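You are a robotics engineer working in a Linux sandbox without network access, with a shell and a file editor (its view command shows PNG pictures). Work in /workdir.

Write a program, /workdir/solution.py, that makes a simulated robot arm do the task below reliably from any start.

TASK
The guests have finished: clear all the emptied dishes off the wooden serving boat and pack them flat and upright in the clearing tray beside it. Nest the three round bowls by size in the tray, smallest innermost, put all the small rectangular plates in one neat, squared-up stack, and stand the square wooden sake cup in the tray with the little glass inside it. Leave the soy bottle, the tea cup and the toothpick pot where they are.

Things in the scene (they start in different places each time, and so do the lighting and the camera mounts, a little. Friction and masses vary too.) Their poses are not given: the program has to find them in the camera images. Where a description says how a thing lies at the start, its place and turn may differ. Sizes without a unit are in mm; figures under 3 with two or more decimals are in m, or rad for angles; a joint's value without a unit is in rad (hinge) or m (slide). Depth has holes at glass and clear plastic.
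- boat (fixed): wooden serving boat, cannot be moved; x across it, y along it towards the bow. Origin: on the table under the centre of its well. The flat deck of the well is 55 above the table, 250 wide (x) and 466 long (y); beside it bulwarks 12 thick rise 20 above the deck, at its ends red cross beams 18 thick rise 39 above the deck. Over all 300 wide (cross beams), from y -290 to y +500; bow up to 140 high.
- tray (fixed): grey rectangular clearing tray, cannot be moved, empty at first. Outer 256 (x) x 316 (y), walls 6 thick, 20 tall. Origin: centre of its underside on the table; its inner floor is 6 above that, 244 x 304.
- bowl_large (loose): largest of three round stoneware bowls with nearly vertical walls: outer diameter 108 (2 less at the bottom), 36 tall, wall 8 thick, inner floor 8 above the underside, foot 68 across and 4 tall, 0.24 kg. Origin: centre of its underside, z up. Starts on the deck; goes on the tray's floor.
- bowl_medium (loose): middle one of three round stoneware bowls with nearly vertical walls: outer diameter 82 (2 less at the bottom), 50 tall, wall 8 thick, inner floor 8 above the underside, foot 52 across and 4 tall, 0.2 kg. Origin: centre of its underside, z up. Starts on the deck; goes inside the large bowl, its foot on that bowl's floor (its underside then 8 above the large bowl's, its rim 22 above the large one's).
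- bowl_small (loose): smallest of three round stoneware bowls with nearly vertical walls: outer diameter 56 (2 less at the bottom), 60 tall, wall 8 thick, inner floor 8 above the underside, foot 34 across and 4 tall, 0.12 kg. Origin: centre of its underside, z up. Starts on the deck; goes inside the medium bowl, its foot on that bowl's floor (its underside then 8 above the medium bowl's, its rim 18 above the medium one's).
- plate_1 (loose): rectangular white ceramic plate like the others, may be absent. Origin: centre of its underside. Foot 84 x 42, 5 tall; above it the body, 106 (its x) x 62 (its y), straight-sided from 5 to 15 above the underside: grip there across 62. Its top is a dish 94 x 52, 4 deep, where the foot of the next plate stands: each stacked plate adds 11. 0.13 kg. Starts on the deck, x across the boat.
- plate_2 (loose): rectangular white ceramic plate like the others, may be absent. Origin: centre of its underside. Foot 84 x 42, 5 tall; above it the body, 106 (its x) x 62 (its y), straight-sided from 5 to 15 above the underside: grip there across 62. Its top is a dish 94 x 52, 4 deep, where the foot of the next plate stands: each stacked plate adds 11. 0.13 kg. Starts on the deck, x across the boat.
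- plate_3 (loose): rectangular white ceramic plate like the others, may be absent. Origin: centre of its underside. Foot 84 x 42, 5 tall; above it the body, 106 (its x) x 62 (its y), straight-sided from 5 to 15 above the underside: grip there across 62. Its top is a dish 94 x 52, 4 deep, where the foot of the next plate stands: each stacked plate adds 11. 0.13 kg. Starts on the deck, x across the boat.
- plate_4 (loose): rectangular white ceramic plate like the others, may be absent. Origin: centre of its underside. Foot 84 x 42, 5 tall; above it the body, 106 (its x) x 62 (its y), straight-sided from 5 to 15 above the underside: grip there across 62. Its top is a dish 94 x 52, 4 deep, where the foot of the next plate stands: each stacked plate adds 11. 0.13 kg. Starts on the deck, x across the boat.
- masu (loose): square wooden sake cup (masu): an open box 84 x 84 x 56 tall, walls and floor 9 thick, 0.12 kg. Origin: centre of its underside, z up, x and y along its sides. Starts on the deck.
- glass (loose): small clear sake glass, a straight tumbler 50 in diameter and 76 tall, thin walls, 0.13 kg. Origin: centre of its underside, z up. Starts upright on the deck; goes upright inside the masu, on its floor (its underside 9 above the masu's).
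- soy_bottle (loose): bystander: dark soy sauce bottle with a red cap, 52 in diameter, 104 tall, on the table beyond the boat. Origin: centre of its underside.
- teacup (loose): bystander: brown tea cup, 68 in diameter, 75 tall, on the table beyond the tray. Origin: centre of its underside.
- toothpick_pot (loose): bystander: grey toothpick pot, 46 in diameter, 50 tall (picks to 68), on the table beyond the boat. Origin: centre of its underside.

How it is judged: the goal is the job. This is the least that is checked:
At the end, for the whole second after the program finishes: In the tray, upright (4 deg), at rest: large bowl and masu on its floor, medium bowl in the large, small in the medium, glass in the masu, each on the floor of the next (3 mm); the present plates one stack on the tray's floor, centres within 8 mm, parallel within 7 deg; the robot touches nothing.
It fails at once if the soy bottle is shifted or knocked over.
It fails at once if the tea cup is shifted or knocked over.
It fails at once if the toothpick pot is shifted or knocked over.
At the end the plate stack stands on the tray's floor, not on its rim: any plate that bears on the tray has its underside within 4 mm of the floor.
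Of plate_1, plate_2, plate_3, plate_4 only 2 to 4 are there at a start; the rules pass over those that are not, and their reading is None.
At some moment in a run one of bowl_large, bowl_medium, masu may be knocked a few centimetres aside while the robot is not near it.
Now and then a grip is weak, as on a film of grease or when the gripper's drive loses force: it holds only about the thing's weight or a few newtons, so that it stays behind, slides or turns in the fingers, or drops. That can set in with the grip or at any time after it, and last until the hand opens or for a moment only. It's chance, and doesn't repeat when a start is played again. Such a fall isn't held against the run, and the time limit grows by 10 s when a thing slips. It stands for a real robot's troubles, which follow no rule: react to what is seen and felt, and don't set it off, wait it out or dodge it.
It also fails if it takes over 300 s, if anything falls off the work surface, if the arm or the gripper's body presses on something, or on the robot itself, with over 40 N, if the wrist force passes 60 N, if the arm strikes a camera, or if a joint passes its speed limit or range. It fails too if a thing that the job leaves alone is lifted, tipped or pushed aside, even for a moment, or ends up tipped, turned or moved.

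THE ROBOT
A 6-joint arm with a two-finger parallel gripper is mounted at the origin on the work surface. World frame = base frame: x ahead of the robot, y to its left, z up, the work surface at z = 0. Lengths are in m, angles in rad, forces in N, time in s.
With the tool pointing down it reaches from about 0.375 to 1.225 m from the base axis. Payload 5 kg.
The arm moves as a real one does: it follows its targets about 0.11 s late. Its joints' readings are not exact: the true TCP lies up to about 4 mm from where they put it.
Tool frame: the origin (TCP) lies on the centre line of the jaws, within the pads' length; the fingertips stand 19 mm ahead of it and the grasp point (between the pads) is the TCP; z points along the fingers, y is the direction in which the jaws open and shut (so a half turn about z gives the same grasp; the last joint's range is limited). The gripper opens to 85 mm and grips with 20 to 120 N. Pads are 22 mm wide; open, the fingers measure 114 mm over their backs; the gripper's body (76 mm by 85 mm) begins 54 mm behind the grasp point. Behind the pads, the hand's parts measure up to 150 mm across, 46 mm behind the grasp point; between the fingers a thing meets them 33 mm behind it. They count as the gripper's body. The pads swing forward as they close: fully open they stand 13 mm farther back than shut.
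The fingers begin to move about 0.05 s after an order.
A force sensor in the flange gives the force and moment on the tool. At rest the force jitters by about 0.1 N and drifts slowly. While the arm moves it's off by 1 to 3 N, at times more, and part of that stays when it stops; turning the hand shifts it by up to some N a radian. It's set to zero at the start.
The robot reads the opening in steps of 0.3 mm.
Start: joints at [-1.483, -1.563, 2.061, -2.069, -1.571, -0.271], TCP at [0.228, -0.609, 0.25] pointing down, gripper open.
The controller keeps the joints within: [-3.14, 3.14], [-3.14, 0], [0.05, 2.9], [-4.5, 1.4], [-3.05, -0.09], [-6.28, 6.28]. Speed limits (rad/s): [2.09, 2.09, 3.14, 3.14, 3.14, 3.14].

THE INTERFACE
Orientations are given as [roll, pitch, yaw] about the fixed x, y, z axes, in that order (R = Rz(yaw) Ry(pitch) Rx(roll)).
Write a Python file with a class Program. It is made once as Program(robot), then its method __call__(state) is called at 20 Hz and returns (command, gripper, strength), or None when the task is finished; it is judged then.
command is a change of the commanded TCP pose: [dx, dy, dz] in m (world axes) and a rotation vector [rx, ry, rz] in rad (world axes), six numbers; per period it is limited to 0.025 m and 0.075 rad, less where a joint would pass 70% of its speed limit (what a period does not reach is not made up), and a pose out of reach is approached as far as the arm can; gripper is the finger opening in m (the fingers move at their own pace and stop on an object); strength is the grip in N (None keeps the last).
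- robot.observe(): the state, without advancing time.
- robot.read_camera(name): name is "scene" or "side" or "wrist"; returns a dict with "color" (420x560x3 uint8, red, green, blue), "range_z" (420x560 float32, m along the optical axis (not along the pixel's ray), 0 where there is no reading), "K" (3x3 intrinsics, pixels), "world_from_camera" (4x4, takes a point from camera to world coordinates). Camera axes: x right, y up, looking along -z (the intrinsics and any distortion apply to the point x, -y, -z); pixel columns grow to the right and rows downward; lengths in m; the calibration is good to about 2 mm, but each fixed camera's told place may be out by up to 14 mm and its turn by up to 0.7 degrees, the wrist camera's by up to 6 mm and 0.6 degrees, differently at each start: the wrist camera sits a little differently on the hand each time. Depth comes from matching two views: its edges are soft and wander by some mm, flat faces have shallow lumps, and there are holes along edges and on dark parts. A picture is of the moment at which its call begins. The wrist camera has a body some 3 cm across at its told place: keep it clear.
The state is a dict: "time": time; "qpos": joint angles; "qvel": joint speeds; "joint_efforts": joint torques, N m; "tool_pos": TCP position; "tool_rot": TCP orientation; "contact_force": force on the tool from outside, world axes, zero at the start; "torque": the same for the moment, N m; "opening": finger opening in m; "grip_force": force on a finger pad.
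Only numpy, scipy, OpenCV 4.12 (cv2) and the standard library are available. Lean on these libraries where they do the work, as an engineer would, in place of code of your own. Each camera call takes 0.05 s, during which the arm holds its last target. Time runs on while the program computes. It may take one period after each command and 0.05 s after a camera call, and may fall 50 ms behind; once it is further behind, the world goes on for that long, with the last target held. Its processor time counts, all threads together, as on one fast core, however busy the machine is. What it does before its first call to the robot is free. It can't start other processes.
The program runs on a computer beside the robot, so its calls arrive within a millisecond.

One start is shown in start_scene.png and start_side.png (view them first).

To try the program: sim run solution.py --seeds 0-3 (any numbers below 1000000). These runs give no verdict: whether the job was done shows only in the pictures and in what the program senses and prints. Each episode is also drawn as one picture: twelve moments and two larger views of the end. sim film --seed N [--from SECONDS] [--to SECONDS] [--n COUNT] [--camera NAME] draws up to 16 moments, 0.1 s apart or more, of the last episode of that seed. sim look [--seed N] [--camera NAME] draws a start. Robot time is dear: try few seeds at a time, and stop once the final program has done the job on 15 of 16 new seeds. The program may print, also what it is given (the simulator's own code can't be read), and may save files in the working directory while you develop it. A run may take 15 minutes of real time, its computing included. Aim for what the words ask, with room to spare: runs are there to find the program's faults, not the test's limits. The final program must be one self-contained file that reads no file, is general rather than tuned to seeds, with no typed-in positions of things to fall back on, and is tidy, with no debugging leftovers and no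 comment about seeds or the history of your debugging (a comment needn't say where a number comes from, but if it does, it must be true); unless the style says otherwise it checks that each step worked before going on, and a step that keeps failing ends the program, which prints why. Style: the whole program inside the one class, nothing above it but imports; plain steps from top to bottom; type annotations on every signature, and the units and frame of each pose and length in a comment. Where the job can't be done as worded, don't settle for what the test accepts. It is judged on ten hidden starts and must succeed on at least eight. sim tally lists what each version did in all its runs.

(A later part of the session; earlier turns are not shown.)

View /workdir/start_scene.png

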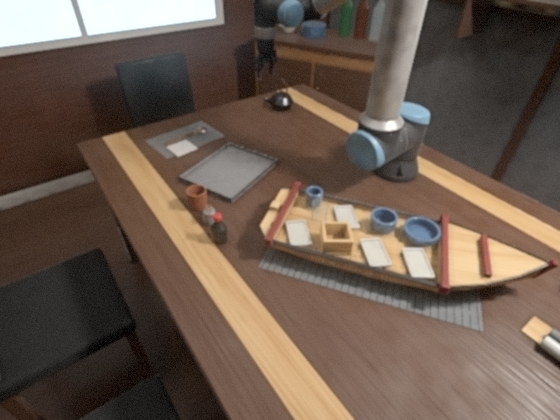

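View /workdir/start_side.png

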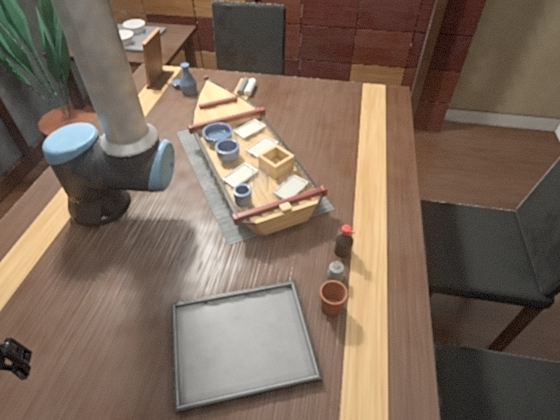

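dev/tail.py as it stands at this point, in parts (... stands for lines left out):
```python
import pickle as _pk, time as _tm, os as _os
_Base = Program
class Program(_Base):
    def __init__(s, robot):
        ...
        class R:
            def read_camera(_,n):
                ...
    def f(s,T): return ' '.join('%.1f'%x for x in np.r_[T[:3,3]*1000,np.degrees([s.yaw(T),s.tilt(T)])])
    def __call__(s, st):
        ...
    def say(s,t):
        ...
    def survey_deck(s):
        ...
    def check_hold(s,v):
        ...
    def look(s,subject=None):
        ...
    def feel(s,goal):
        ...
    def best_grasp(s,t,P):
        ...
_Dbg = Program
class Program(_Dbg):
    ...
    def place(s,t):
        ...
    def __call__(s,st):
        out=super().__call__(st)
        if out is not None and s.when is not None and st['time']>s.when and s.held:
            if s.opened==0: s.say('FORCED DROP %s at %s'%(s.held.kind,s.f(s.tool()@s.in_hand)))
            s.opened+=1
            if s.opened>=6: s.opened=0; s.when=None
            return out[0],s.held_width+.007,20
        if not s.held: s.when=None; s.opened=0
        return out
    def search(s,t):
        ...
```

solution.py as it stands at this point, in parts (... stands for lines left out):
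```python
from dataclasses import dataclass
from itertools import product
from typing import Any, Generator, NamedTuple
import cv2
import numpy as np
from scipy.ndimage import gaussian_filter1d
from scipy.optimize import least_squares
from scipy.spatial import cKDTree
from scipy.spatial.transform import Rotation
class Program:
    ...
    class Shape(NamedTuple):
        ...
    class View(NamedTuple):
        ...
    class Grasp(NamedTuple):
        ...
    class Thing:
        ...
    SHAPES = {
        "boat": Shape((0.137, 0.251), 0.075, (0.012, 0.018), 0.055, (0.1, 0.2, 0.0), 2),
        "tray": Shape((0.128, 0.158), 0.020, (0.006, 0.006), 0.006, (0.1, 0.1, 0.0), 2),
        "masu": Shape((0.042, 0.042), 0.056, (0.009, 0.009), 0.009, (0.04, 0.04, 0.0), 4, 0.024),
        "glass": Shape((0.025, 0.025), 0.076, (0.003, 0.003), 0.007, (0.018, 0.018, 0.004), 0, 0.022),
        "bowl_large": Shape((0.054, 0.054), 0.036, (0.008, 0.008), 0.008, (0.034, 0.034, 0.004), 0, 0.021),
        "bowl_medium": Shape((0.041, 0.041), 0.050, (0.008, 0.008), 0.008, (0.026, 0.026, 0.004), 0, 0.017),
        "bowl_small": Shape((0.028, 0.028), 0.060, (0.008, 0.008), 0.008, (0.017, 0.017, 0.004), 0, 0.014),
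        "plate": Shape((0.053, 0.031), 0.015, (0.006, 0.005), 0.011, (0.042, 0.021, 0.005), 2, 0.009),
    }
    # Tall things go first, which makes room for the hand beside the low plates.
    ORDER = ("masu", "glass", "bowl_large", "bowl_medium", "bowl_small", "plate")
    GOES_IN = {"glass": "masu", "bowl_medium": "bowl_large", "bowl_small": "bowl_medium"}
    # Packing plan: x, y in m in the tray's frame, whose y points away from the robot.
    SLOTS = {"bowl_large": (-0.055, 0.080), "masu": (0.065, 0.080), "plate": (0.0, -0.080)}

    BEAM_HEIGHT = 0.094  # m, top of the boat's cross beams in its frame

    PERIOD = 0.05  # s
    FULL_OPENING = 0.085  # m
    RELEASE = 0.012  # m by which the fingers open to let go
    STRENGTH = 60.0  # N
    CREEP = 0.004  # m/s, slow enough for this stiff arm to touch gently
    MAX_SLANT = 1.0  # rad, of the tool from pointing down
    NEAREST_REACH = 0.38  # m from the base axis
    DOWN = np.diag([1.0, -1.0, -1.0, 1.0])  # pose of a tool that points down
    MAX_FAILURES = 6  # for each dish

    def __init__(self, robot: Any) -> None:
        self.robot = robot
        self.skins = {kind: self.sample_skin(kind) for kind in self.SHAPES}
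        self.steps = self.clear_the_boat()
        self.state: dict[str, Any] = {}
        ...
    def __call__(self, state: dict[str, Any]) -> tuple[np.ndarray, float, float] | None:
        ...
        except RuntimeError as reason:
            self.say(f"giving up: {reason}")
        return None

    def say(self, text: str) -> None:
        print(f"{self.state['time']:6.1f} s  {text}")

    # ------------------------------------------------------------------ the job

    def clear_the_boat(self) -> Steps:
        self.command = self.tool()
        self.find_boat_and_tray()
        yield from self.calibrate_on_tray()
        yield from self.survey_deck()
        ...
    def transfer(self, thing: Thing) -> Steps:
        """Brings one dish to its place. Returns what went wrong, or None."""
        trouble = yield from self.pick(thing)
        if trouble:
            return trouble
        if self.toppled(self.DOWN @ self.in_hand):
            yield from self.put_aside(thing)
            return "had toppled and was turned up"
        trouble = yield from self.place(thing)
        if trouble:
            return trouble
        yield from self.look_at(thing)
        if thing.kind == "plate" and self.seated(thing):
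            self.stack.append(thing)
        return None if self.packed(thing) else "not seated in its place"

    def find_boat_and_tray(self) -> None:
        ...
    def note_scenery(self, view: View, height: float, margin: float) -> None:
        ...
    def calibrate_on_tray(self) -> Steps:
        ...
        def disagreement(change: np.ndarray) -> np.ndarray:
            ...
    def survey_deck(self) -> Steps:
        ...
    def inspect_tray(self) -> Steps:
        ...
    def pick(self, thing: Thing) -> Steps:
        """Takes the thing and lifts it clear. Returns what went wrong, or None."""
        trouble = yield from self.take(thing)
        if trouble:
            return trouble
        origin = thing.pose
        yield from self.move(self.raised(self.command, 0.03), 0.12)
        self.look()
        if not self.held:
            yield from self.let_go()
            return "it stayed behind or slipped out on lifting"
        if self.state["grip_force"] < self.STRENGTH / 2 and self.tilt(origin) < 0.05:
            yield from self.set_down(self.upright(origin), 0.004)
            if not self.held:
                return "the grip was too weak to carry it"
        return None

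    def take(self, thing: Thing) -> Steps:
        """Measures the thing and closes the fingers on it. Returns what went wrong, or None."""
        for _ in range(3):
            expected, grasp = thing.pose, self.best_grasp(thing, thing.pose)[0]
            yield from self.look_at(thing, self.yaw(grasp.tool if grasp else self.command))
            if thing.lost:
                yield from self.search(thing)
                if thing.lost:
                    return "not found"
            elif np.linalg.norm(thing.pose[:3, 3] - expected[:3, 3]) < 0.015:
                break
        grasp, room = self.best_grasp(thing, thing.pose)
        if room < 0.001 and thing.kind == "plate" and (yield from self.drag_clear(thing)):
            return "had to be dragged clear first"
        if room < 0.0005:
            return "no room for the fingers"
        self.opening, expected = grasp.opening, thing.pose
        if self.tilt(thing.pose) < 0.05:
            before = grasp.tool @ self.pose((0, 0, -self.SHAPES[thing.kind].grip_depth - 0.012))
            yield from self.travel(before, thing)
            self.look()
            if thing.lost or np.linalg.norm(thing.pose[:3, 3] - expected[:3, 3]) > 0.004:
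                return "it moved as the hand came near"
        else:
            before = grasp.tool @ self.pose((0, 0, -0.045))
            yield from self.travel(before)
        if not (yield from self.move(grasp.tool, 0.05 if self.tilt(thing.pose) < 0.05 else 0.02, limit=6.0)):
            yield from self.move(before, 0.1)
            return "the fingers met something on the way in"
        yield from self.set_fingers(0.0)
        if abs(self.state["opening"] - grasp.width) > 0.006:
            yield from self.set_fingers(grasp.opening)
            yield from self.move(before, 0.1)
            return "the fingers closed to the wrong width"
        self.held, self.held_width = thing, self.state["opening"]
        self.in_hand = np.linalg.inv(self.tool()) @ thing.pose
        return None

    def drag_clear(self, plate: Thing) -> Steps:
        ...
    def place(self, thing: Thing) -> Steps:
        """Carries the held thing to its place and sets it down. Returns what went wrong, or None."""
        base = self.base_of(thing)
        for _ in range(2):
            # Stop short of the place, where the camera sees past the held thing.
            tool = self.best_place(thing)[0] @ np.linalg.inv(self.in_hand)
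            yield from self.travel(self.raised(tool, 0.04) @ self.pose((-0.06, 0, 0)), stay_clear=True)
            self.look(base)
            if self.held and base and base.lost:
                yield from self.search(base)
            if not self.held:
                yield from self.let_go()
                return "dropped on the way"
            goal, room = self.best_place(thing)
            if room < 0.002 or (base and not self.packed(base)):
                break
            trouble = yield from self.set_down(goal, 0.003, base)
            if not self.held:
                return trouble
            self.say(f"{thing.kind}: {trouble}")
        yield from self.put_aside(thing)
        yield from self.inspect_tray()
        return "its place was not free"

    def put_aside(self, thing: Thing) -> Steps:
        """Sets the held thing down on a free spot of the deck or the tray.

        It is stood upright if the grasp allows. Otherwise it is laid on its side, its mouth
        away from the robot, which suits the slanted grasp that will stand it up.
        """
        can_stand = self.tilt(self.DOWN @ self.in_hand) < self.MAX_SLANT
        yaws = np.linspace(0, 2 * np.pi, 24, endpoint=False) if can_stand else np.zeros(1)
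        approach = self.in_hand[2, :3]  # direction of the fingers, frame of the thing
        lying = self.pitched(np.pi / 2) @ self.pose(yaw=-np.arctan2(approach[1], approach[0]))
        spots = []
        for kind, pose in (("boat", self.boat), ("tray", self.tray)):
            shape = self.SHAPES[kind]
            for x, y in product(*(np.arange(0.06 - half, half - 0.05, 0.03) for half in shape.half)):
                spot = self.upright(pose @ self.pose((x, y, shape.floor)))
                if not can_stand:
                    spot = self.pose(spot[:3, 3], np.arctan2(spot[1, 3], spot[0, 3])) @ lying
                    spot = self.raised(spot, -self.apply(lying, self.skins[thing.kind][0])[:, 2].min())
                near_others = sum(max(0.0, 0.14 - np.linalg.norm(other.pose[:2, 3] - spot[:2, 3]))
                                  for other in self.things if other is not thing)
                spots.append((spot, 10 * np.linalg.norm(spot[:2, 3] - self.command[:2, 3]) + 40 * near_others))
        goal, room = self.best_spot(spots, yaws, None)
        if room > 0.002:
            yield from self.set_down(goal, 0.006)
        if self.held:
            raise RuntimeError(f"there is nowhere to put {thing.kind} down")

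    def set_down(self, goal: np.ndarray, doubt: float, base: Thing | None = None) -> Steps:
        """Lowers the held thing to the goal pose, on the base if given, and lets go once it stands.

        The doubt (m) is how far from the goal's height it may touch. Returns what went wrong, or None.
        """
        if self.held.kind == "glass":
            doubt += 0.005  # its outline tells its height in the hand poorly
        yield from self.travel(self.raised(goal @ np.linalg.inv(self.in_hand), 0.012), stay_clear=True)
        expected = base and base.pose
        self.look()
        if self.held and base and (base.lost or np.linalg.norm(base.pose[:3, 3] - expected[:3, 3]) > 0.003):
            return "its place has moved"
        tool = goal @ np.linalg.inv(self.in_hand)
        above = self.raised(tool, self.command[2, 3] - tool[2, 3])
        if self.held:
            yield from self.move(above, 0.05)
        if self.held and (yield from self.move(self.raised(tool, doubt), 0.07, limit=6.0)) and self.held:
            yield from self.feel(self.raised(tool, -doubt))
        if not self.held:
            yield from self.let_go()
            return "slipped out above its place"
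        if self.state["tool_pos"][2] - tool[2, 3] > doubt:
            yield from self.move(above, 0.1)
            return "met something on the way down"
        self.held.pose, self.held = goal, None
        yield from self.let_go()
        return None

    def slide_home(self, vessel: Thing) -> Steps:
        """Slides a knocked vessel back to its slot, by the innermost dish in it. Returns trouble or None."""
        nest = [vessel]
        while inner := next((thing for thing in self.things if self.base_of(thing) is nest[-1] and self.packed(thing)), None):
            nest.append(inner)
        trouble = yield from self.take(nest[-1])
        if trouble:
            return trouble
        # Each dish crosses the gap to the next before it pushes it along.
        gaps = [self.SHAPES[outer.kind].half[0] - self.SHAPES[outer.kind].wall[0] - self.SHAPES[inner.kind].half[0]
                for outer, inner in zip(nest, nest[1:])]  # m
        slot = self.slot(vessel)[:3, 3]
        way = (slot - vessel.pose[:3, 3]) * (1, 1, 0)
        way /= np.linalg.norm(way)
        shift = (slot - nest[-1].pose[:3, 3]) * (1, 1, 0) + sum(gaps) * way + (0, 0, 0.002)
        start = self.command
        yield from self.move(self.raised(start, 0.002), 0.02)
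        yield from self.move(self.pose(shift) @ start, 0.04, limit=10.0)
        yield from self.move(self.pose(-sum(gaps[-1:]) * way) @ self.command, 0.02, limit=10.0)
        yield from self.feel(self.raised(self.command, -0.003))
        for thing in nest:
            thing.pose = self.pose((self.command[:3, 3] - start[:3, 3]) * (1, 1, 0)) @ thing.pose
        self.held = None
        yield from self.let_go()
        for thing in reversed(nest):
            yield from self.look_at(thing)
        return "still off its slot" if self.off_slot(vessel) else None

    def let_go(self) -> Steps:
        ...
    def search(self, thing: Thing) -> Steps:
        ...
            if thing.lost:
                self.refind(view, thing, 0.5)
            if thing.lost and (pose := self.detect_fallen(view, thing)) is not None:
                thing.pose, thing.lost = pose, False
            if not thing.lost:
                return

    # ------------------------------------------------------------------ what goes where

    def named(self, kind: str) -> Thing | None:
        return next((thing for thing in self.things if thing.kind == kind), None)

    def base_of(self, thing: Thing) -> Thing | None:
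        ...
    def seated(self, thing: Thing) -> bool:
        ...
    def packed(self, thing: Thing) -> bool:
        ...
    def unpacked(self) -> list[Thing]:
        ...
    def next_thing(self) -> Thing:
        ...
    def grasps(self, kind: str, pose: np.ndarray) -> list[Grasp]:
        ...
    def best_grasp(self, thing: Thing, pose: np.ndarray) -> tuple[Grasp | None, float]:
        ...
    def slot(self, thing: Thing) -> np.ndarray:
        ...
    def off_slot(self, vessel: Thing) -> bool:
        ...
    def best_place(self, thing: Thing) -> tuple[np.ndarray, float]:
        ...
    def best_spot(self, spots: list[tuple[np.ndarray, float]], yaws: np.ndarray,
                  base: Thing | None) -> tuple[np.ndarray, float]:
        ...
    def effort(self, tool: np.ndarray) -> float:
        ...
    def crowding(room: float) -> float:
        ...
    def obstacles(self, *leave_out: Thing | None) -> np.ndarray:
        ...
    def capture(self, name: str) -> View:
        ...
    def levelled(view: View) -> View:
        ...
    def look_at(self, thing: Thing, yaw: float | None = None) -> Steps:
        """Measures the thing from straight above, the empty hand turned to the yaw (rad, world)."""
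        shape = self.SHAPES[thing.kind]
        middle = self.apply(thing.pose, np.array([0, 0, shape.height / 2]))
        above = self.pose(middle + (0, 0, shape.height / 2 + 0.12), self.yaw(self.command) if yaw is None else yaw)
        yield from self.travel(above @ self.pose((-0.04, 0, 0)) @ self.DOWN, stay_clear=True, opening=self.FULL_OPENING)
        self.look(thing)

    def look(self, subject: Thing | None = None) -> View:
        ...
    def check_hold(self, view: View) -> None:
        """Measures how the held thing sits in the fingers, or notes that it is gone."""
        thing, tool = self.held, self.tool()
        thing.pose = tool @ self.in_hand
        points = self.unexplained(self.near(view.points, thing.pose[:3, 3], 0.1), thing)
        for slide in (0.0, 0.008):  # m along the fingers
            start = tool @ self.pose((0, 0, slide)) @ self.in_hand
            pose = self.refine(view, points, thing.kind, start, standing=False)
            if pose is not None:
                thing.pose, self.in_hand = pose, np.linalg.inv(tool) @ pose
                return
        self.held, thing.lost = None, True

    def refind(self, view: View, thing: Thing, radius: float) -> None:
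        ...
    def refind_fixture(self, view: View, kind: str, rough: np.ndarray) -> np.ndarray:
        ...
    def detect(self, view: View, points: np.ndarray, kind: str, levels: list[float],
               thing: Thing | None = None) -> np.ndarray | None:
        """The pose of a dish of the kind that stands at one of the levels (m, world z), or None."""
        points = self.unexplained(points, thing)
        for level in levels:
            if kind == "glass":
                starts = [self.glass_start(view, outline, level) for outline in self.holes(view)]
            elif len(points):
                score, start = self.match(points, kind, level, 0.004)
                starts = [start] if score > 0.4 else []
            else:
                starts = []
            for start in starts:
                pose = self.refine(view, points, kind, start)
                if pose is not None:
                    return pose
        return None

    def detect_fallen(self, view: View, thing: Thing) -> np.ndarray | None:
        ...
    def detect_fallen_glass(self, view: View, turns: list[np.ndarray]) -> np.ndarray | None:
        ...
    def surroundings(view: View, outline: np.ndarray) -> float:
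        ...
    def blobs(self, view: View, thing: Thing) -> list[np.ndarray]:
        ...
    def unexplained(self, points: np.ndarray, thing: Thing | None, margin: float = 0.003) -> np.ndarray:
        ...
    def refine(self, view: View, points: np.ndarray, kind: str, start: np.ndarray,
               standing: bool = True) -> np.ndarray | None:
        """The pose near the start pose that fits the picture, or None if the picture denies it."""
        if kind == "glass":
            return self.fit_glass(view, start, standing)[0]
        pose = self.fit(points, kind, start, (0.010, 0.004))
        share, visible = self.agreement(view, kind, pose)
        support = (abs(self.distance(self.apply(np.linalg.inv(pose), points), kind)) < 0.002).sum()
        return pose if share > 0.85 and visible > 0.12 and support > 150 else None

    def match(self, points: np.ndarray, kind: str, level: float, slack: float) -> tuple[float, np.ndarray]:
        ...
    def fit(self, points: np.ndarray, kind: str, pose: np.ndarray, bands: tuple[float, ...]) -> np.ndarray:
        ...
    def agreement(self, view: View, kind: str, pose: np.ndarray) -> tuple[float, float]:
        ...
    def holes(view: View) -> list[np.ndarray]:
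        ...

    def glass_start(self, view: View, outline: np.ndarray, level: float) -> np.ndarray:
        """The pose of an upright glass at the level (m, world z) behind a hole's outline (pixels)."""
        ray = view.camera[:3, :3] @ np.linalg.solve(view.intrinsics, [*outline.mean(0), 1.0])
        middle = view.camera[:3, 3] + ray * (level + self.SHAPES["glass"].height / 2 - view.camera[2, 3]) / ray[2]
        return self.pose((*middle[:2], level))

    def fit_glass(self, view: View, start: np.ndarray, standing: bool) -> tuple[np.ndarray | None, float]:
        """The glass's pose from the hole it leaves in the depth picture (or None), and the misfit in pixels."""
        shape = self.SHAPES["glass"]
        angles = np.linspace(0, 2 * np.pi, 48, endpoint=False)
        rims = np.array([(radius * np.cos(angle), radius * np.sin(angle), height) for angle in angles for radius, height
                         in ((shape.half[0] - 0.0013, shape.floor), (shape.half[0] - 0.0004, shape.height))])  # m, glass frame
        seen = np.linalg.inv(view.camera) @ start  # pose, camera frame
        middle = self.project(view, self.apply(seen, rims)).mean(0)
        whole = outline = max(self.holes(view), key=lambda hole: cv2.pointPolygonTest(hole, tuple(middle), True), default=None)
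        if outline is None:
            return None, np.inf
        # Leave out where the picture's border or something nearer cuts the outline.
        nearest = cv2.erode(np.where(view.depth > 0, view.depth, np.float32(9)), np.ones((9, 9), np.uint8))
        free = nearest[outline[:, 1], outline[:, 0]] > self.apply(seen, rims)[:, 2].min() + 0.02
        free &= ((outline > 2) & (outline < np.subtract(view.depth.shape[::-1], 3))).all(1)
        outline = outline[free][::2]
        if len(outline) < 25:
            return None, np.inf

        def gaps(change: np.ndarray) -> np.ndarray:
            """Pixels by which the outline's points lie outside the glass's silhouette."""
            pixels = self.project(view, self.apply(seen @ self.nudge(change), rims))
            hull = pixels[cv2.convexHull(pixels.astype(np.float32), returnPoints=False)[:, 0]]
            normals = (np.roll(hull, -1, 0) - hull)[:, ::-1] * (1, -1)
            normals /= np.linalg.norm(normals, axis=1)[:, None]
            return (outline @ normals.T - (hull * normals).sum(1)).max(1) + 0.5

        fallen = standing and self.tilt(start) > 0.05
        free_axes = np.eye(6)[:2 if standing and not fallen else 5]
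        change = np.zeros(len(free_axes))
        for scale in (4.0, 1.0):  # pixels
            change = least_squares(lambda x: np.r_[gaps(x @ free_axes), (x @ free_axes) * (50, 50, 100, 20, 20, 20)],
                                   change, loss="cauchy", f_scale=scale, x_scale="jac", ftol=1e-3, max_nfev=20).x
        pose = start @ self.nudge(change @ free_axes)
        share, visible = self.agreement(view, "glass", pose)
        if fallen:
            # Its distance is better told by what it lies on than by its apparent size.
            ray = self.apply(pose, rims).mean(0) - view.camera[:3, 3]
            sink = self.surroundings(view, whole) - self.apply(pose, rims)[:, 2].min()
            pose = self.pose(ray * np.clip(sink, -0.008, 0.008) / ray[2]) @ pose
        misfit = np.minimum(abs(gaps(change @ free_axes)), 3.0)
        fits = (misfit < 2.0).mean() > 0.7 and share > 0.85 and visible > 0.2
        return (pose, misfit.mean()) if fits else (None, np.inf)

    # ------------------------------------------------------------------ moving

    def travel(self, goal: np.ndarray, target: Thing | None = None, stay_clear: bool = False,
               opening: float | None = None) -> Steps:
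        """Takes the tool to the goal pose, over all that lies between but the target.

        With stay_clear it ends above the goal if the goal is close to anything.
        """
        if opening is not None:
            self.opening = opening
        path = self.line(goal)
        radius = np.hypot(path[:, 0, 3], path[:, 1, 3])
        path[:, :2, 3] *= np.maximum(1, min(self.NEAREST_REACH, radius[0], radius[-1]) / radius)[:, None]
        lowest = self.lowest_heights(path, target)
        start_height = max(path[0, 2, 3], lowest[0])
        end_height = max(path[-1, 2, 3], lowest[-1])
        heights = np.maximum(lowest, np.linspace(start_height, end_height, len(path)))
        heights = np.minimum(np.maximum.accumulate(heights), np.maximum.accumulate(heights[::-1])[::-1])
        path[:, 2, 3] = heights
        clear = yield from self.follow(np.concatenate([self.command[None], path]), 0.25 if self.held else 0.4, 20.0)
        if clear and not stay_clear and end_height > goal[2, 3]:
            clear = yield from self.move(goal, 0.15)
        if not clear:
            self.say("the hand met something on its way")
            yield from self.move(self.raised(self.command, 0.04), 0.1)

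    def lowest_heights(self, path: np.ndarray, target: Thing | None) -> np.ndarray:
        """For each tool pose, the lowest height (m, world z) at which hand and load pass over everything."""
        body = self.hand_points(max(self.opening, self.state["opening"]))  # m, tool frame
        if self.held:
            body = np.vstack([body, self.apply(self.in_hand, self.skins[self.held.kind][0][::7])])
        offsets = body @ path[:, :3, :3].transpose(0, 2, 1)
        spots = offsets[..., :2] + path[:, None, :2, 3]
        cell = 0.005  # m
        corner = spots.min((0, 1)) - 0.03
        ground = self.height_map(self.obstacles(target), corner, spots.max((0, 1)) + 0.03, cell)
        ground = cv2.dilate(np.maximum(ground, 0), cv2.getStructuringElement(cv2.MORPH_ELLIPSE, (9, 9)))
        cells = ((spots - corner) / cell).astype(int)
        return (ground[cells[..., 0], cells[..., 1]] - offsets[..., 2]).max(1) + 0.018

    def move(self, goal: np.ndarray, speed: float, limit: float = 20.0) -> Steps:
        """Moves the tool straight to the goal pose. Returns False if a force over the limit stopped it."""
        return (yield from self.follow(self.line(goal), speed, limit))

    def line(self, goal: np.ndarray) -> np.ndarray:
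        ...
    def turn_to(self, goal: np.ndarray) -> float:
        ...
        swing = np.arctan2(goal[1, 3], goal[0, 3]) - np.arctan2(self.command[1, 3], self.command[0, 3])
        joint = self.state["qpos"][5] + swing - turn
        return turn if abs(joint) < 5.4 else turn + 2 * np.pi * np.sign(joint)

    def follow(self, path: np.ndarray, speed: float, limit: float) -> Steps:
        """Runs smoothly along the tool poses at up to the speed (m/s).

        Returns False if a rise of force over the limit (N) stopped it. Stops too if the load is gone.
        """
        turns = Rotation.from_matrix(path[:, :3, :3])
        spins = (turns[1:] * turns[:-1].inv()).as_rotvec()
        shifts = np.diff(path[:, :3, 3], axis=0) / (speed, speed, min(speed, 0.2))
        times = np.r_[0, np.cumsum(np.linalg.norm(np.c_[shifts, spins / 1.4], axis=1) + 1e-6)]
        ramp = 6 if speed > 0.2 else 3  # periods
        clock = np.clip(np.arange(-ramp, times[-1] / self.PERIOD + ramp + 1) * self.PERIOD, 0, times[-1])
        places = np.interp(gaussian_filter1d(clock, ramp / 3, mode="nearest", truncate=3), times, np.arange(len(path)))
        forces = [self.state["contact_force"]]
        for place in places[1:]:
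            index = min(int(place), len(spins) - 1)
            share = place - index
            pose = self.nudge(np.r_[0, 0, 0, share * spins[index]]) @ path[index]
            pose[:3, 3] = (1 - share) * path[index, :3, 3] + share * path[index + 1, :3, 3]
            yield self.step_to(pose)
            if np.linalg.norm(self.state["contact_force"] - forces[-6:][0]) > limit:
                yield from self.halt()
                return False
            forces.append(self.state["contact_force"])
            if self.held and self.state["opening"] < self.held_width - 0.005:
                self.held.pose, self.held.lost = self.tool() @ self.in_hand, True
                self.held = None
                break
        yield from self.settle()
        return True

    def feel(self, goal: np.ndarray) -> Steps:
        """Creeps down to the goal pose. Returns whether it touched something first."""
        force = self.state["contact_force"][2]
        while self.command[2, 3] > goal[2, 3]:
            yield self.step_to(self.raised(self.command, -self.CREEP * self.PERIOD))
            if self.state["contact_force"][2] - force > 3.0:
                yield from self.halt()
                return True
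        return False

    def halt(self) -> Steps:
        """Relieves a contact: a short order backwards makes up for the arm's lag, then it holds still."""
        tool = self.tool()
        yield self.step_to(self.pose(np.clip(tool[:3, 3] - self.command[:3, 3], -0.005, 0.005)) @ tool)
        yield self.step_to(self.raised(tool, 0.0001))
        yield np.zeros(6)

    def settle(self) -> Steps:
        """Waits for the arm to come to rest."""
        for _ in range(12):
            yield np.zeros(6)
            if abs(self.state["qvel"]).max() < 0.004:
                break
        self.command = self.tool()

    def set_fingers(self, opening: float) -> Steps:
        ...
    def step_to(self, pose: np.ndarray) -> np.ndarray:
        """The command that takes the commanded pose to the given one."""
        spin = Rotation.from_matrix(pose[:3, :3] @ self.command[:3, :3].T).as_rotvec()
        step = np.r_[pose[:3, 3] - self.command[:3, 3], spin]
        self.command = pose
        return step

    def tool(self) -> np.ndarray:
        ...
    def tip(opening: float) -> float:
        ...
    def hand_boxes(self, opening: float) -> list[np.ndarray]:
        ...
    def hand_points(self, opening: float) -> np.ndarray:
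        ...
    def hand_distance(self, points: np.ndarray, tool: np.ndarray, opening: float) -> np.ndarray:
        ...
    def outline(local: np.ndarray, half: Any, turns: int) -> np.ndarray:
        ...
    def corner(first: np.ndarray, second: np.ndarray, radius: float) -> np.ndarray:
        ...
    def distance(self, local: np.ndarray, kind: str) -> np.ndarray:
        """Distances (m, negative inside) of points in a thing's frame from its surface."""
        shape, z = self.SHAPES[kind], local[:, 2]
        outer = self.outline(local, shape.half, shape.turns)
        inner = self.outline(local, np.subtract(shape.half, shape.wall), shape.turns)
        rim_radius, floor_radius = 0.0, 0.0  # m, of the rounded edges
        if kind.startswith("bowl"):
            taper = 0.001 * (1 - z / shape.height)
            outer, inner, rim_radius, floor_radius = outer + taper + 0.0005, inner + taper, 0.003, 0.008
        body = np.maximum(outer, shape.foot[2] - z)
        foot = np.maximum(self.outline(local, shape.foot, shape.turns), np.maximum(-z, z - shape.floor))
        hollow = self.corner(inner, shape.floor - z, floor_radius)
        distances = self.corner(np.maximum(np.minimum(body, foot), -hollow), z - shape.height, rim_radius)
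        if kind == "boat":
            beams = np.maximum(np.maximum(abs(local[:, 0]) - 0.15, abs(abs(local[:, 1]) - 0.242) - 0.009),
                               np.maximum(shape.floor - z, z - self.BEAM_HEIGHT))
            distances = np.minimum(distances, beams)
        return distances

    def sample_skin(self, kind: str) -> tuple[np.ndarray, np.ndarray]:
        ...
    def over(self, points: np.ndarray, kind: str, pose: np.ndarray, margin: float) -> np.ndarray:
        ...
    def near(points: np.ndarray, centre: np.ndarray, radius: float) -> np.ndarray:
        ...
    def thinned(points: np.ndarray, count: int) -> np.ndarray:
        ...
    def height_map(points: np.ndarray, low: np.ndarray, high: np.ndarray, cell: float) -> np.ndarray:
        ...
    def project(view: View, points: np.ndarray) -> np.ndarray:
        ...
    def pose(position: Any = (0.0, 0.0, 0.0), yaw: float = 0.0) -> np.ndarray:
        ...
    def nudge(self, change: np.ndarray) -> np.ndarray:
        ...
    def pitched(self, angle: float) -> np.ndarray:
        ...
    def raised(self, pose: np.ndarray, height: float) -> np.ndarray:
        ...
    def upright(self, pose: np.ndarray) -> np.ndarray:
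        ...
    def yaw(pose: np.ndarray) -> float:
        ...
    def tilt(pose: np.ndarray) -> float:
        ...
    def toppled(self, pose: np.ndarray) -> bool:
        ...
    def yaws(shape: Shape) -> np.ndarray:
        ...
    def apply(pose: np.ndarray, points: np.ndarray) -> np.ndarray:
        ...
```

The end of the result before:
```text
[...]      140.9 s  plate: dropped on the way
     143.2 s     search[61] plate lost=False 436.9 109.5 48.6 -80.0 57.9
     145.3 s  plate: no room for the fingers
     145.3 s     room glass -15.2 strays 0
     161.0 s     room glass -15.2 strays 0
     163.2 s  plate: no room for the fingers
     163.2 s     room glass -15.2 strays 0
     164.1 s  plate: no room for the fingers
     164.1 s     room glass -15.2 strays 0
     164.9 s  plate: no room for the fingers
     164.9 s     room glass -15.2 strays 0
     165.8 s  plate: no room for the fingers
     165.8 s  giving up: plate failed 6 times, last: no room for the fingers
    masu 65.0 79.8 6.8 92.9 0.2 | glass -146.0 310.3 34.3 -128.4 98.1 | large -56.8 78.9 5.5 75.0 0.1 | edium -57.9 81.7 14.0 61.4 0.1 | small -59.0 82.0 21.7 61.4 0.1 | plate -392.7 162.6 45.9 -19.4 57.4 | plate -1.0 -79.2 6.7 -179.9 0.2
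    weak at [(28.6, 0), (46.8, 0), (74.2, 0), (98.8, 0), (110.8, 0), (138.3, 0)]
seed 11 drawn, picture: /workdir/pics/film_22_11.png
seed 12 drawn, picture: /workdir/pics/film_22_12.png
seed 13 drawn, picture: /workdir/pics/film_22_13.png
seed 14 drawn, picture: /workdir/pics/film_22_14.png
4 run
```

```bash
cd /workdir; python3 - <<'E'
exec(open('dev/lib.py').read())
rows=[]
for run,i,k in(('0444',35,'glass'),('0444',41,'glass'),('0444',42,'glass'),('7500',26,'glass'),('7500',27,'glass'),('7500',61,'bowl_small'),('3640',22,'glass'),('3640',62,'plate'),('7500',62,'bowl_small')):
    load(run,i);t=p.named(k) if k!='plate' else [t for t in p.things if t.kind==k and p.tilt(t.pose)>.3][0];v=p.look(None if p.held else t);im=overlay(v,[t],1)
    P,ok=cloud(r.pic);im[~ok]=im[~ok]*.6
    rows.append(im)
cv2.imwrite('pics/b.png',np.vstack([np.hstack(rows[i:i+3]) for i in(0,3,6)]))
E
sim film --seed 12 --from 46.6 --to 47.3 --n 8 --camera wrist
```

View /workdir/pics/b.png

```text
picture: /workdir/pics/part_0_12.png
```

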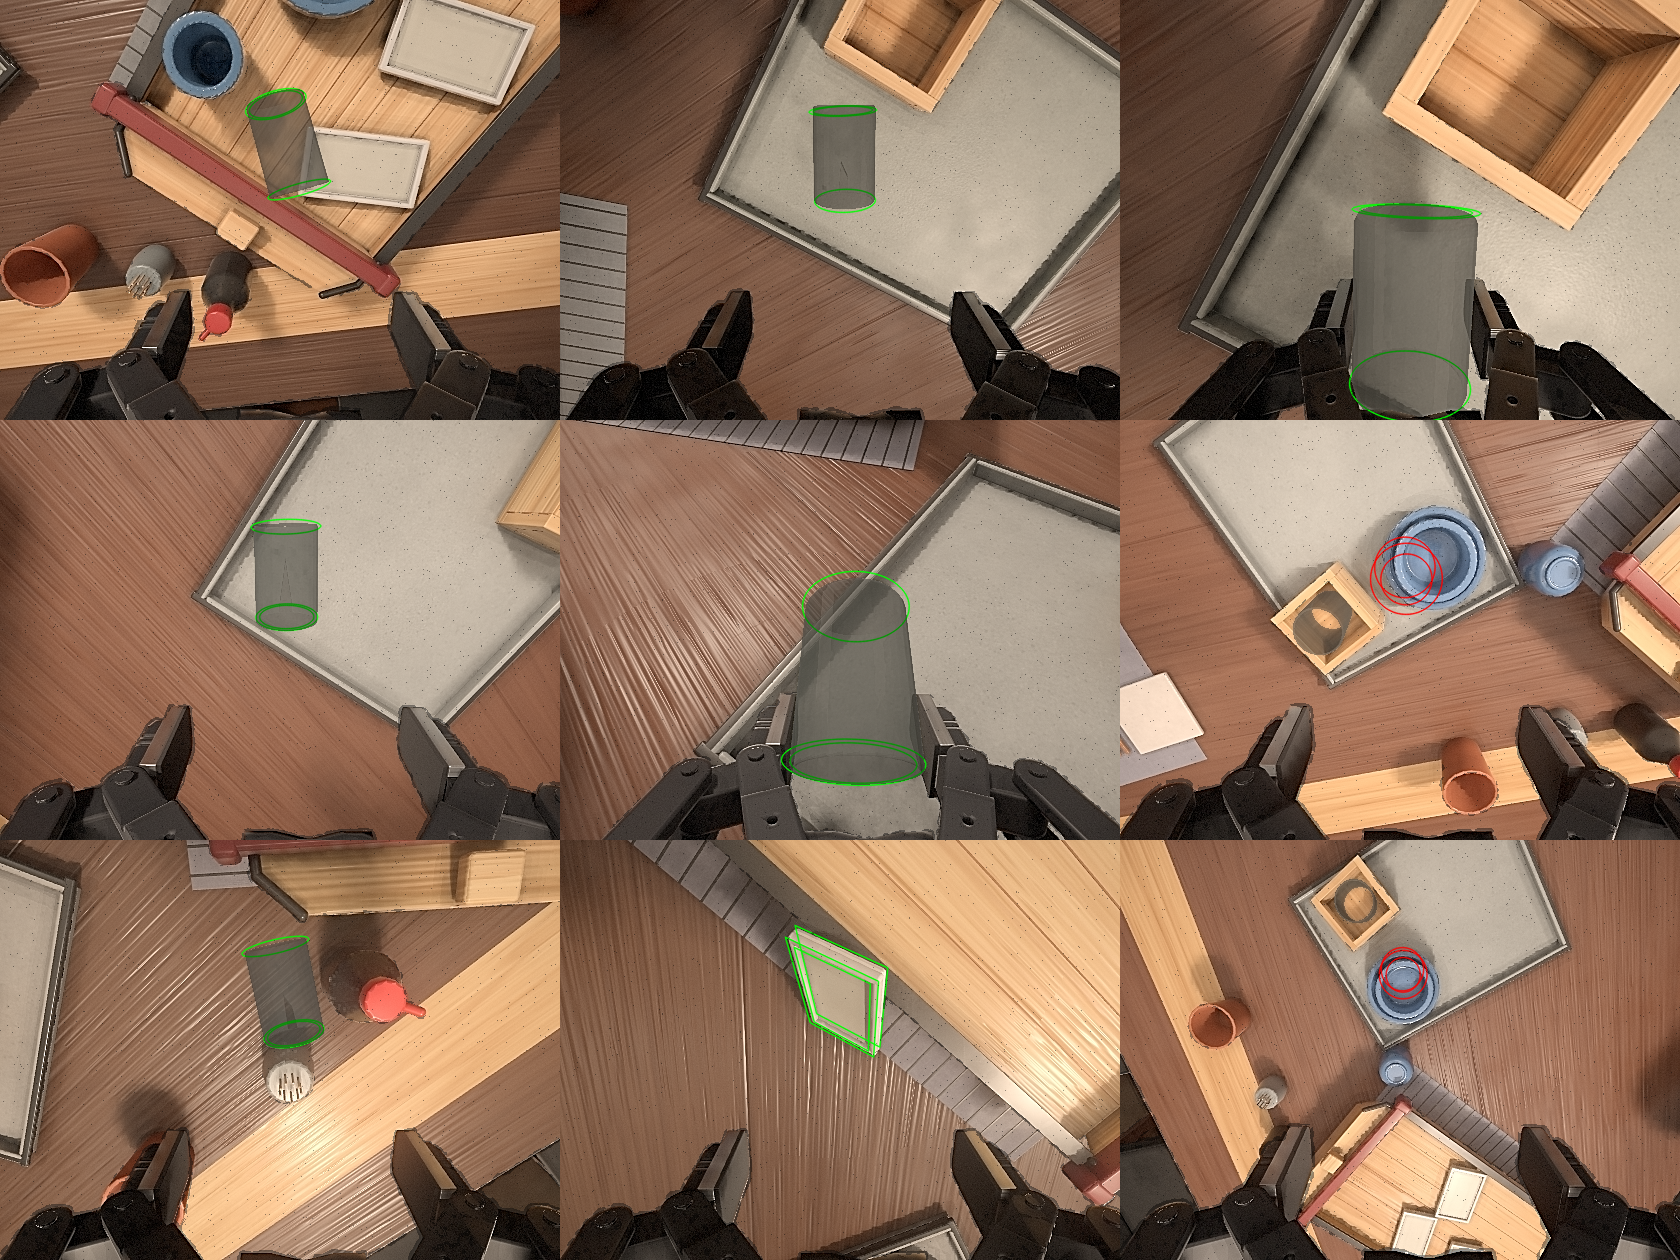

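```bash
cd /workdir; python3 - <<'E'
exec(open('dev/lib.py').read())
from scipy.optimize import least_squares
data=[]
flip=p.pose((0,0,.076))@p.pitched(np.pi)
for run,i,fl in(('0444',41,1),('0444',42,1),('0444',44,1),('7500',26,0),('7500',27,0),('3640',22,0),('2453',19,0),('2453',13,0)):
    load(run,i);t=p.named('glass');v=p.look(None if p.held else t)
    seen=np.linalg.inv(v.camera)@t.pose@(flip if fl else np.eye(4));m=p.project(v,p.apply(seen,np.array([[0,0,.04]])))[0]
    H=[h for h in p.holes(v) if cv2.pointPolygonTest(h,tuple(m),False)>0]
    if H: o=H[0];data.append((v,seen,o[o[:,1]<400]))
a=np.linspace(0,2*np.pi,64,endpoint=False)
def gap(prof,v,seen,o):
    rims=np.vstack([np.c_[r_*np.cos(a),r_*np.sin(a),a*0+z] for r_,z in prof])
    px=p.project(v,p.apply(seen,rims));hull=px[cv2.convexHull(px.astype(np.float32),returnPoints=False)[:,0]]
    n=(np.roll(hull,-1,0)-hull)[:,::-1]*(1,-1);n/=np.linalg.norm(n,axis=1)[:,None];return (o@n.T-(hull*n).sum(1)).max(1)+.5
def res(x): return np.concatenate([gap([(x[0],x[3]),(x[1],x[4]),(.0246,x[2]),(.0235,.076)],v,seen@p.nudge(np.r_[x[5+5*k:10+5*k],0]),o) for k,(v,seen,o) in enumerate(data)])
x=np.r_[.02,.0237,.075,0,.006,np.zeros(5*len(data))]
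for sc in(3,.7): x=least_squares(res,x,loss='cauchy',f_scale=sc,x_scale='jac',max_nfev=40).x
print(x[:5]*1000,np.median(abs(res(x))));print((x[5:].reshape(-1,5)*(1000,1000,1000,57,57)).round(1))
load('7500',61);v=p.capture('wrist');t=p.named('bowl_small');B=p.blobs(v,t);print([len(b) for b in B])
b=max(B,key=len);top=b[b[:,2]>b[:,2].max()-.004];c=top.mean(0);print(c)
im=np.zeros((560,1120,3),np.uint8);rr=np.hypot(*(b[:,:2]-c[:2]).T);im[(540-b[:,2]*8000).astype(int).clip(0,559),(rr*8000).astype(int).clip(0,559)]=255
d=cv2.resize(hcol(cloud(r.pic)[0][100:200,380:480,2],r.pic['range_z'][100:200,380:480]>0,.04,.065),(560,560));im[:,560:]=d
cv2.imwrite('pics/b.png',im)
E
```

View /workdir/pics/b.png

```text
[18.963 23.593 75.408  1.718  3.105] 0.2420520830602868
[[ 4.1  0.6 -4.9  0.4 -6.5]
 [-4.8  0.6 -0.9  0.9  6.8]
 [ 4.7 -1.9 -4.6 -2.2 -6.2]
 [ 4.6  0.   2.2 -0.  -7.8]
 [ 1.2 -0.2  0.3 -1.2  4. ]
 [ 5.6  0.3  2.4  0.5 -8.1]
 [-0.3  0.1  0.1  0.2  0.3]]
[2076, 1051]
[ 0.565 -0.11   0.06 ]
```

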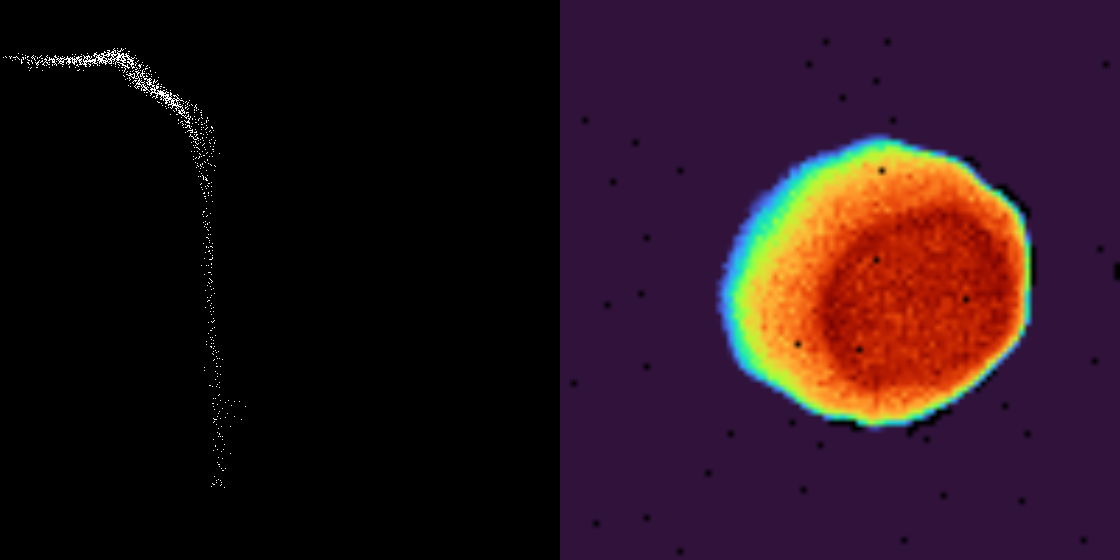

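```bash
cd /workdir; python3 - <<'E'
exec(open('dev/ed.py').read())
rep("body = np.maximum(outer, shape.foot[2] - z)","body = self.corner(outer, shape.foot[2] - z, 1.25 * floor_radius)")
between('''    def fit_glass(''','''    # ---------''','''    def fit_glass(self, view: View, start: np.ndarray, resting: bool) -> tuple[np.ndarray | None, float]:
        """The glass's pose from the hole it leaves in the depth picture (or None), and the misfit in pixels."""
        angles = np.linspace(0, 2 * np.pi, 48, endpoint=False)
        rings = np.array([(radius * np.cos(angle), radius * np.sin(angle), height)
                          for radius, height in self.GLASS_PROFILE for angle in angles])  # m, glass frame
        seen = np.linalg.inv(view.camera) @ start  # pose, camera frame
        middle = tuple(self.project(view, self.apply(seen, rings)).mean(0))
        hole = max(self.holes(view), key=lambda outline: cv2.pointPolygonTest(outline, middle, True), default=None)
        if hole is None:
            return None, np.inf
        # Leave out where the picture's border or something nearer cuts the outline.
        nearest = cv2.erode(np.where(view.depth > 0, view.depth, np.float32(9)), np.ones((9, 9), np.uint8))
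        free = nearest[hole[:, 1], hole[:, 0]] > self.apply(seen, rings)[:, 2].min() + 0.02
        free &= ((hole > 2) & (hole < np.subtract(view.depth.shape[::-1], 3))).all(1)
        outline = hole[free][::2]
        if len(outline) < 25:
            return None, np.inf

        def gaps(change: np.ndarray) -> np.ndarray:
            """Pixels by which the outline's points lie outside the glass's silhouette."""
            pixels = self.project(view, self.apply(seen @ self.nudge(change), rings))
            hull = pixels[cv2.convexHull(pixels.astype(np.float32), returnPoints=False)[:, 0]]
            normals = (np.roll(hull, -1, 0) - hull)[:, ::-1] * (1, -1)
            normals /= np.linalg.norm(normals, axis=1)[:, None]
            return (outline @ normals.T - (hull * normals).sum(1)).max(1) + 0.5

        fallen = resting and self.tilt(start) > 0.05
        axes = np.eye(6)[:2 if resting and not fallen else 5]  # a standing glass can only shift sideways
        stiffness = np.array([50, 50, 100, 20, 20, 20]) * (0.2 if fallen else 1.0)  # pixels per m and per rad
        change = np.zeros(len(axes))
        for scale in (4.0, 1.0):  # pixels
            change = least_squares(lambda x: np.r_[gaps(x @ axes), stiffness * (x @ axes)], change,
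                                   loss="cauchy", f_scale=scale, x_scale="jac", ftol=1e-3, max_nfev=20).x
        pose = start @ self.nudge(change @ axes)
        misfit = np.minimum(abs(gaps(change @ axes)), 3.0)
        share, visible = self.agreement(view, "glass", pose)
        if (misfit < 2.0).mean() < 0.7 or share < 0.85 or visible < 0.2:
            return None, np.inf
        if fallen:
            # What it lies on tells its distance better than its apparent size does.
            points = self.apply(pose, rings)
            ray = points.mean(0) - view.camera[:3, 3]
            rise = np.clip(self.surroundings(view, hole) - points[:, 2].min(), -0.008, 0.008)
            pose = self.pose(ray * rise / ray[2]) @ pose
        return pose, misfit.mean()

''')
rep('''    BEAM_HEIGHT =''','''    GLASS_PROFILE = ((0.019, 0.0017), (0.0236, 0.003), (0.0246, 0.0757))  # m: radius, height, as the camera sees it
    BEAM_HEIGHT =''')
rep('''            return self.fit_glass(view, start, standing)[0]
''','''            starts = [start]
            if resting and self.toppled(start):
                starts.append(start @ self.pose((0, 0, self.SHAPES[kind].height)) @ self.pitched(np.pi))  # ends swapped
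            return min((self.fit_glass(view, pose, resting) for pose in starts), key=lambda fit: fit[1])[0]
''')
rep("standing: bool = True","resting: bool = True");rep("start, standing=False","start, resting=False")
rep('''        thing.pose = tool @ self.in_hand
        points = self.unexplained(self.near(view.points, thing.pose[:3, 3], 0.1), thing)
        for slide in (0.0, 0.008):  # m along the fingers
''','''        thing.pose = tool @ self.in_hand
        points = self.unexplained(self.near(view.points, thing.pose[:3, 3], 0.1), thing)
        pinched = self.state["opening"] > self.held_width - 0.005 and self.state["grip_force"] > 1.0
        for slide in (0.0, 0.008, 0.016) if pinched else ():  # m along the fingers
''')
between('''    def travel(self''','''    def lowest_heights''','''    def travel(self, goal: np.ndarray, target: Thing | None = None, stay_clear: bool = False) -> Steps:
        """Takes the tool to the goal pose, over all that lies between but the target.

        With stay_clear it ends above the goal if the goal is close to anything. If it loses
        its load it stops where it is.
        """
        load = self.held
        for _ in range(4):
            path = self.route(goal, target)
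            trouble = yield from self.follow(path, 0.25 if self.held else 0.4, 20.0)
            if not trouble and not stay_clear and path[-1, 2, 3] > goal[2, 3]:
                trouble = yield from self.move(goal, 0.15)
            if not trouble:
                return
            self.say(trouble)
            self.look()
            if load and not self.held:
                return
        raise RuntimeError(f"the hand does not get through: {trouble}")

    def route(self, goal: np.ndarray, target: Thing | None) -> np.ndarray:
        """Tool poses from the commanded one to the goal pose or above it, no higher than need be."""
        path = self.line(goal)
        radius = np.hypot(path[:, 0, 3], path[:, 1, 3])
        path[:, :2, 3] *= np.maximum(1, min(self.NEAREST_REACH, radius[0], radius[-1]) / radius)[:, None]
        lowest = self.lowest_heights(path, target)
        ends = np.maximum(lowest, path[:, 2, 3])[[0, -1]]
        heights = np.maximum(lowest, np.linspace(*ends, len(path)))
        path[:, 2, 3] = np.minimum(np.maximum.accumulate(heights), np.maximum.accumulate(heights[::-1])[::-1])
        return np.concatenate([self.command[None], path])

''')
rep("stay_clear=True, opening=self.FULL_OPENING)","stay_clear=True)")
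rep('''        shape = self.SHAPES[thing.kind]
        middle = self.apply''','''        shape, self.opening = self.SHAPES[thing.kind], self.FULL_OPENING
        middle = self.apply''')
rep('''offsets[..., 2]).max(1) + 0.018''','''offsets[..., 2]).max(1) + margin''')
rep('''        if self.held:
            body = np.vstack([body, self.apply(self.in_hand, self.skins[self.held.kind][0][::7])])
''','''        margin = 0.018  # m
        if self.held:
            body = np.vstack([body, self.apply(self.in_hand, self.skins[self.held.kind][0][::7])])
            # A load that slides down in the fingers must not catch on anything.
            margin = max(margin, self.SHAPES[self.held.kind].grip_depth + 0.004)
''')
rep("Returns False if a force over the limit stopped it.","Returns what stopped it, or None.")
rep("        Returns False if a rise of force over the limit (N) stopped it. Stops too if the load is gone.","        Stops if the wrist force jumps by the limit (N) or the grip gives. Returns what stopped it, or None.")
between('''        forces = [self.state["contact_force"]]''','''    def feel(''','''        forces, grip = [self.state["contact_force"]], self.state["grip_force"]
        trail, trouble = [self.tool()], None
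        for place in places[1:]:
            index = min(int(place), len(spins) - 1)
            share = place - index
            pose = self.nudge(np.r_[0, 0, 0, share * spins[index]]) @ path[index]
            pose[:3, 3] = (1 - share) * path[index, :3, 3] + share * path[index + 1, :3, 3]
            yield self.step_to(pose)
            if np.linalg.norm(self.state["contact_force"] - forces[-6:][0]) > limit:
                for _ in range(3):
                    yield self.step_to(trail[-2:][0])
                trouble = "the hand met something"
                break
            if self.held and self.state["grip_force"] < grip / 2:
                trouble = "the grip gave way"
                break
            forces.append(self.state["contact_force"])
            trail.append(self.tool())
        yield from self.settle()
        return trouble

''')
between('''                yield from self.halt()
                return True''','''    def settle(''','''                # A short order backwards makes up for the arm's lag; then it rests at the touch.
                touch = self.tool()
                yield self.step_to(self.raised(touch, touch[2, 3] - self.command[2, 3]))
                yield self.step_to(self.raised(touch, 0.0001))
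                yield np.zeros(6)
                return True
        return False

''')
between('''        """The command that takes''','''    def tool(''','''        """The command that takes the commanded pose to the given one, as far as one period allows."""
        shift = pose[:3, 3] - self.command[:3, 3]
        spin = Rotation.from_matrix(pose[:3, :3] @ self.command[:3, :3].T).as_rotvec()
        step = np.r_[shift, spin] / max(1.0, np.linalg.norm(shift) / 0.025, np.linalg.norm(spin) / 0.075)
        position = self.command[:3, 3] + step[:3]
        self.command = self.nudge(np.r_[0, 0, 0, step[3:]]) @ self.command
        self.command[:3, 3] = position
        return step

''')
rep('''        if not (yield from self.move(grasp.tool, 0.05 if self.tilt(thing.pose) < 0.05 else 0.02, limit=6.0)):
''','''        if (yield from self.move(grasp.tool, 0.05 if self.tilt(thing.pose) < 0.05 else 0.02, limit=6.0)):
''')
between('''        origin = thing.pose
''','''    def take(''','''        origin, gripped = thing.pose, self.in_hand
        yield from self.move(self.raised(self.command, 0.03), 0.12)
        self.look()
        if not self.held:
            yield from self.let_go()
            return "it stayed behind or slipped out on lifting"
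        slid = self.in_hand[2, 3] - gripped[2, 3] > 0.4 * self.SHAPES[thing.kind].grip_depth
        if (slid or self.state["grip_force"] < self.STRENGTH / 2) and self.tilt(origin) < 0.05:
            yield from self.lower(origin, 0.004)
            if not self.held:
                return "the grip was too weak to carry it"
        return None

''')
between('''    def set_down(''','''    def slide_home''','''    def set_down(self, goal: np.ndarray, doubt: float, base: Thing | None = None) -> Steps:
        """Brings the held thing over the goal pose, on the base if given, and lowers it within the doubt (m)."""
        yield from self.travel(self.raised(goal @ np.linalg.inv(self.in_hand), 0.012), stay_clear=True)
        expected = base and base.pose
        self.look()
        if self.held and base and (base.lost or np.linalg.norm(base.pose[:3, 3] - expected[:3, 3]) > 0.003):
            return "its place has moved"
        return (yield from self.lower(goal, doubt))

    def lower(self, goal: np.ndarray, doubt: float) -> Steps:
        """Lowers the held thing to the goal pose and lets go once it stands.

        The doubt (m) is how far from the goal's height it may touch. Returns what went wrong, or None.
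        """
        if self.held and self.held.kind == "glass":
            doubt += 0.005  # its outline tells its height in the hand poorly
        start = self.command[2, 3]  # m, world z
        while self.held:
            tool = goal @ np.linalg.inv(self.in_hand)
            above = self.raised(tool, self.command[2, 3] - tool[2, 3])
            trouble = yield from self.move(above, 0.05)
            if not trouble and above[2, 3] > tool[2, 3] + doubt:
                trouble = yield from self.move(self.raised(tool, doubt), 0.07, limit=6.0)
            if trouble == self.GRIP_GAVE:
                self.look()
                continue
            if not trouble:
                yield from self.feel(self.raised(tool, -doubt))
            if trouble or self.state["tool_pos"][2] - tool[2, 3] > doubt:
                yield from self.move(self.raised(tool, max(start - tool[2, 3], 0.02)), 0.1)
                return "it met something on the way down"
            self.held.pose, self.held = goal, None
            yield from self.let_go()
            return None
        yield from self.let_go()
        return "it slipped out above its place"

''')
rep('trouble = "the grip gave way"','trouble = self.GRIP_GAVE')
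rep("    MAX_FAILURES =",'    GRIP_GAVE = "the grip gave way"\n    MAX_FAILURES =')
rep('''        trouble = yield from self.pick(thing)
''','''        if thing.lost:
            yield from self.search(thing)
            return "not found" if thing.lost else "found again"
        trouble = yield from self.pick(thing)
''')
rep('''            self.look(base)
            if self.held and''','''            if self.held:
                self.look(base)
            if self.held and''')
rep("MAX_FAILURES = 6","MAX_FAILURES = 8")
save()
t=open('dev/tail.py').read()
t=t.replace("if s.opened>=6:","if s.opened>=4:").replace("s.held_width+.007,20","s.held_width+.005,20").replace(">.025 or",">.0251 or").replace(">.075)",">.0751)")
open('dev/tail.py','w').write(t)
E
python3 - <<'E'
exec(open('dev/lib.py').read())
flip=p.pose((0,0,.076))@p.pitched(np.pi)
for run,i in(('0444',35),('0444',41),('0444',44),('0444',47),('7500',26),('3640',22)):
    load(run,i);t=p.named('glass');v=p.capture('wrist');t0=time.time()
    print([(f(a),round(b,2)) for a,b in (p.fit_glass(v,t.pose,True),p.fit_glass(v,t.pose@flip,True))],f(p.detect_fallen(v,t)),round(time.time()-t0,2))
for i in (60,61,62):
    load('7500',i);v=p.capture('wrist');t0=time.time();print(f(p.detect_fallen(v,p.named('bowl_small'))),time.time()-t0)
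for run,i in(('2453',13),('2453',14),('5737',13),('5737',14),('7315',13),('7315',14),('3420',13)):
    load(run,i);t=p.named('glass');v=p.look(None if p.held else t);print(f(np.linalg.inv(p.tool())@t.pose),t.lost)
E
```

```text
[(array([692.1,  49. , 101.3, 172.6, 107.6]), np.float64(0.46)), (array([616.5,  38.7,  77.5, -14.2,  79. ]), np.float64(0.34))] [618.4  39.   76.4  75.2  71.5] 0.26
[(array([ 494.9, -305.3,   29.5,   59.5,   89.9]), np.float64(0.52)), (array([ 562.3, -346. ,   28.5, -129.1,   88.8]), np.float64(0.23))] [ 562.3 -345.9   28.5 -124.5   88.9] 0.24
[(array([ 494.4, -302.3,   28.7,   64.9,   89.3]), np.float64(0.56)), (array([ 563.1, -341. ,   29. , -121.8,   89.6]), np.float64(0.26))] [ 563.1 -341.    29.   166.7   89.5] 0.25
[(array([ 495.2, -305.3,   28.4,   65.8,   88.9]), np.float64(0.54)), (array([ 562.6, -346.1,   30. , -119. ,   90.4]), np.float64(0.25))] [ 562.6 -346.1   30.1 -119.9   90.5] 0.26
[(array([ 372.9, -233.6,   30.8,   -9.3,   90.5]), np.float64(0.24)), (array([ 324.9, -296.5,   29.5, -164.7,   88.8]), np.float64(0.61))] [ 372.9 -233.6   30.8   55.9   90.5] 0.26
[(array([ 685.7,  -37.7,   24.6, -120.1,   90. ]), np.float64(0.26)), (array([755. , -76. ,  23.5,  38.1,  89.1]), np.float64(0.59))] [685.7 -37.7  24.6   1.2  90. ] 0.25
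None 0.018167734146118164
None 0.356034517288208
None 0.19746088981628418
[ 38.    2.1 196.  105.  180. ] False
[ -0.5  -0.   71.7 105.  179.8] False
[ 42.7   0.2 196.   15.  180. ] False
[  1.2   0.1  67.6  15.  178.9] False
[ 42.8   1.  196.   15.  180. ] False
[  1.2  -0.1  67.8  15.  179.3] False
[ 219.2 -156.    34.9   23.6  179.7] False
```

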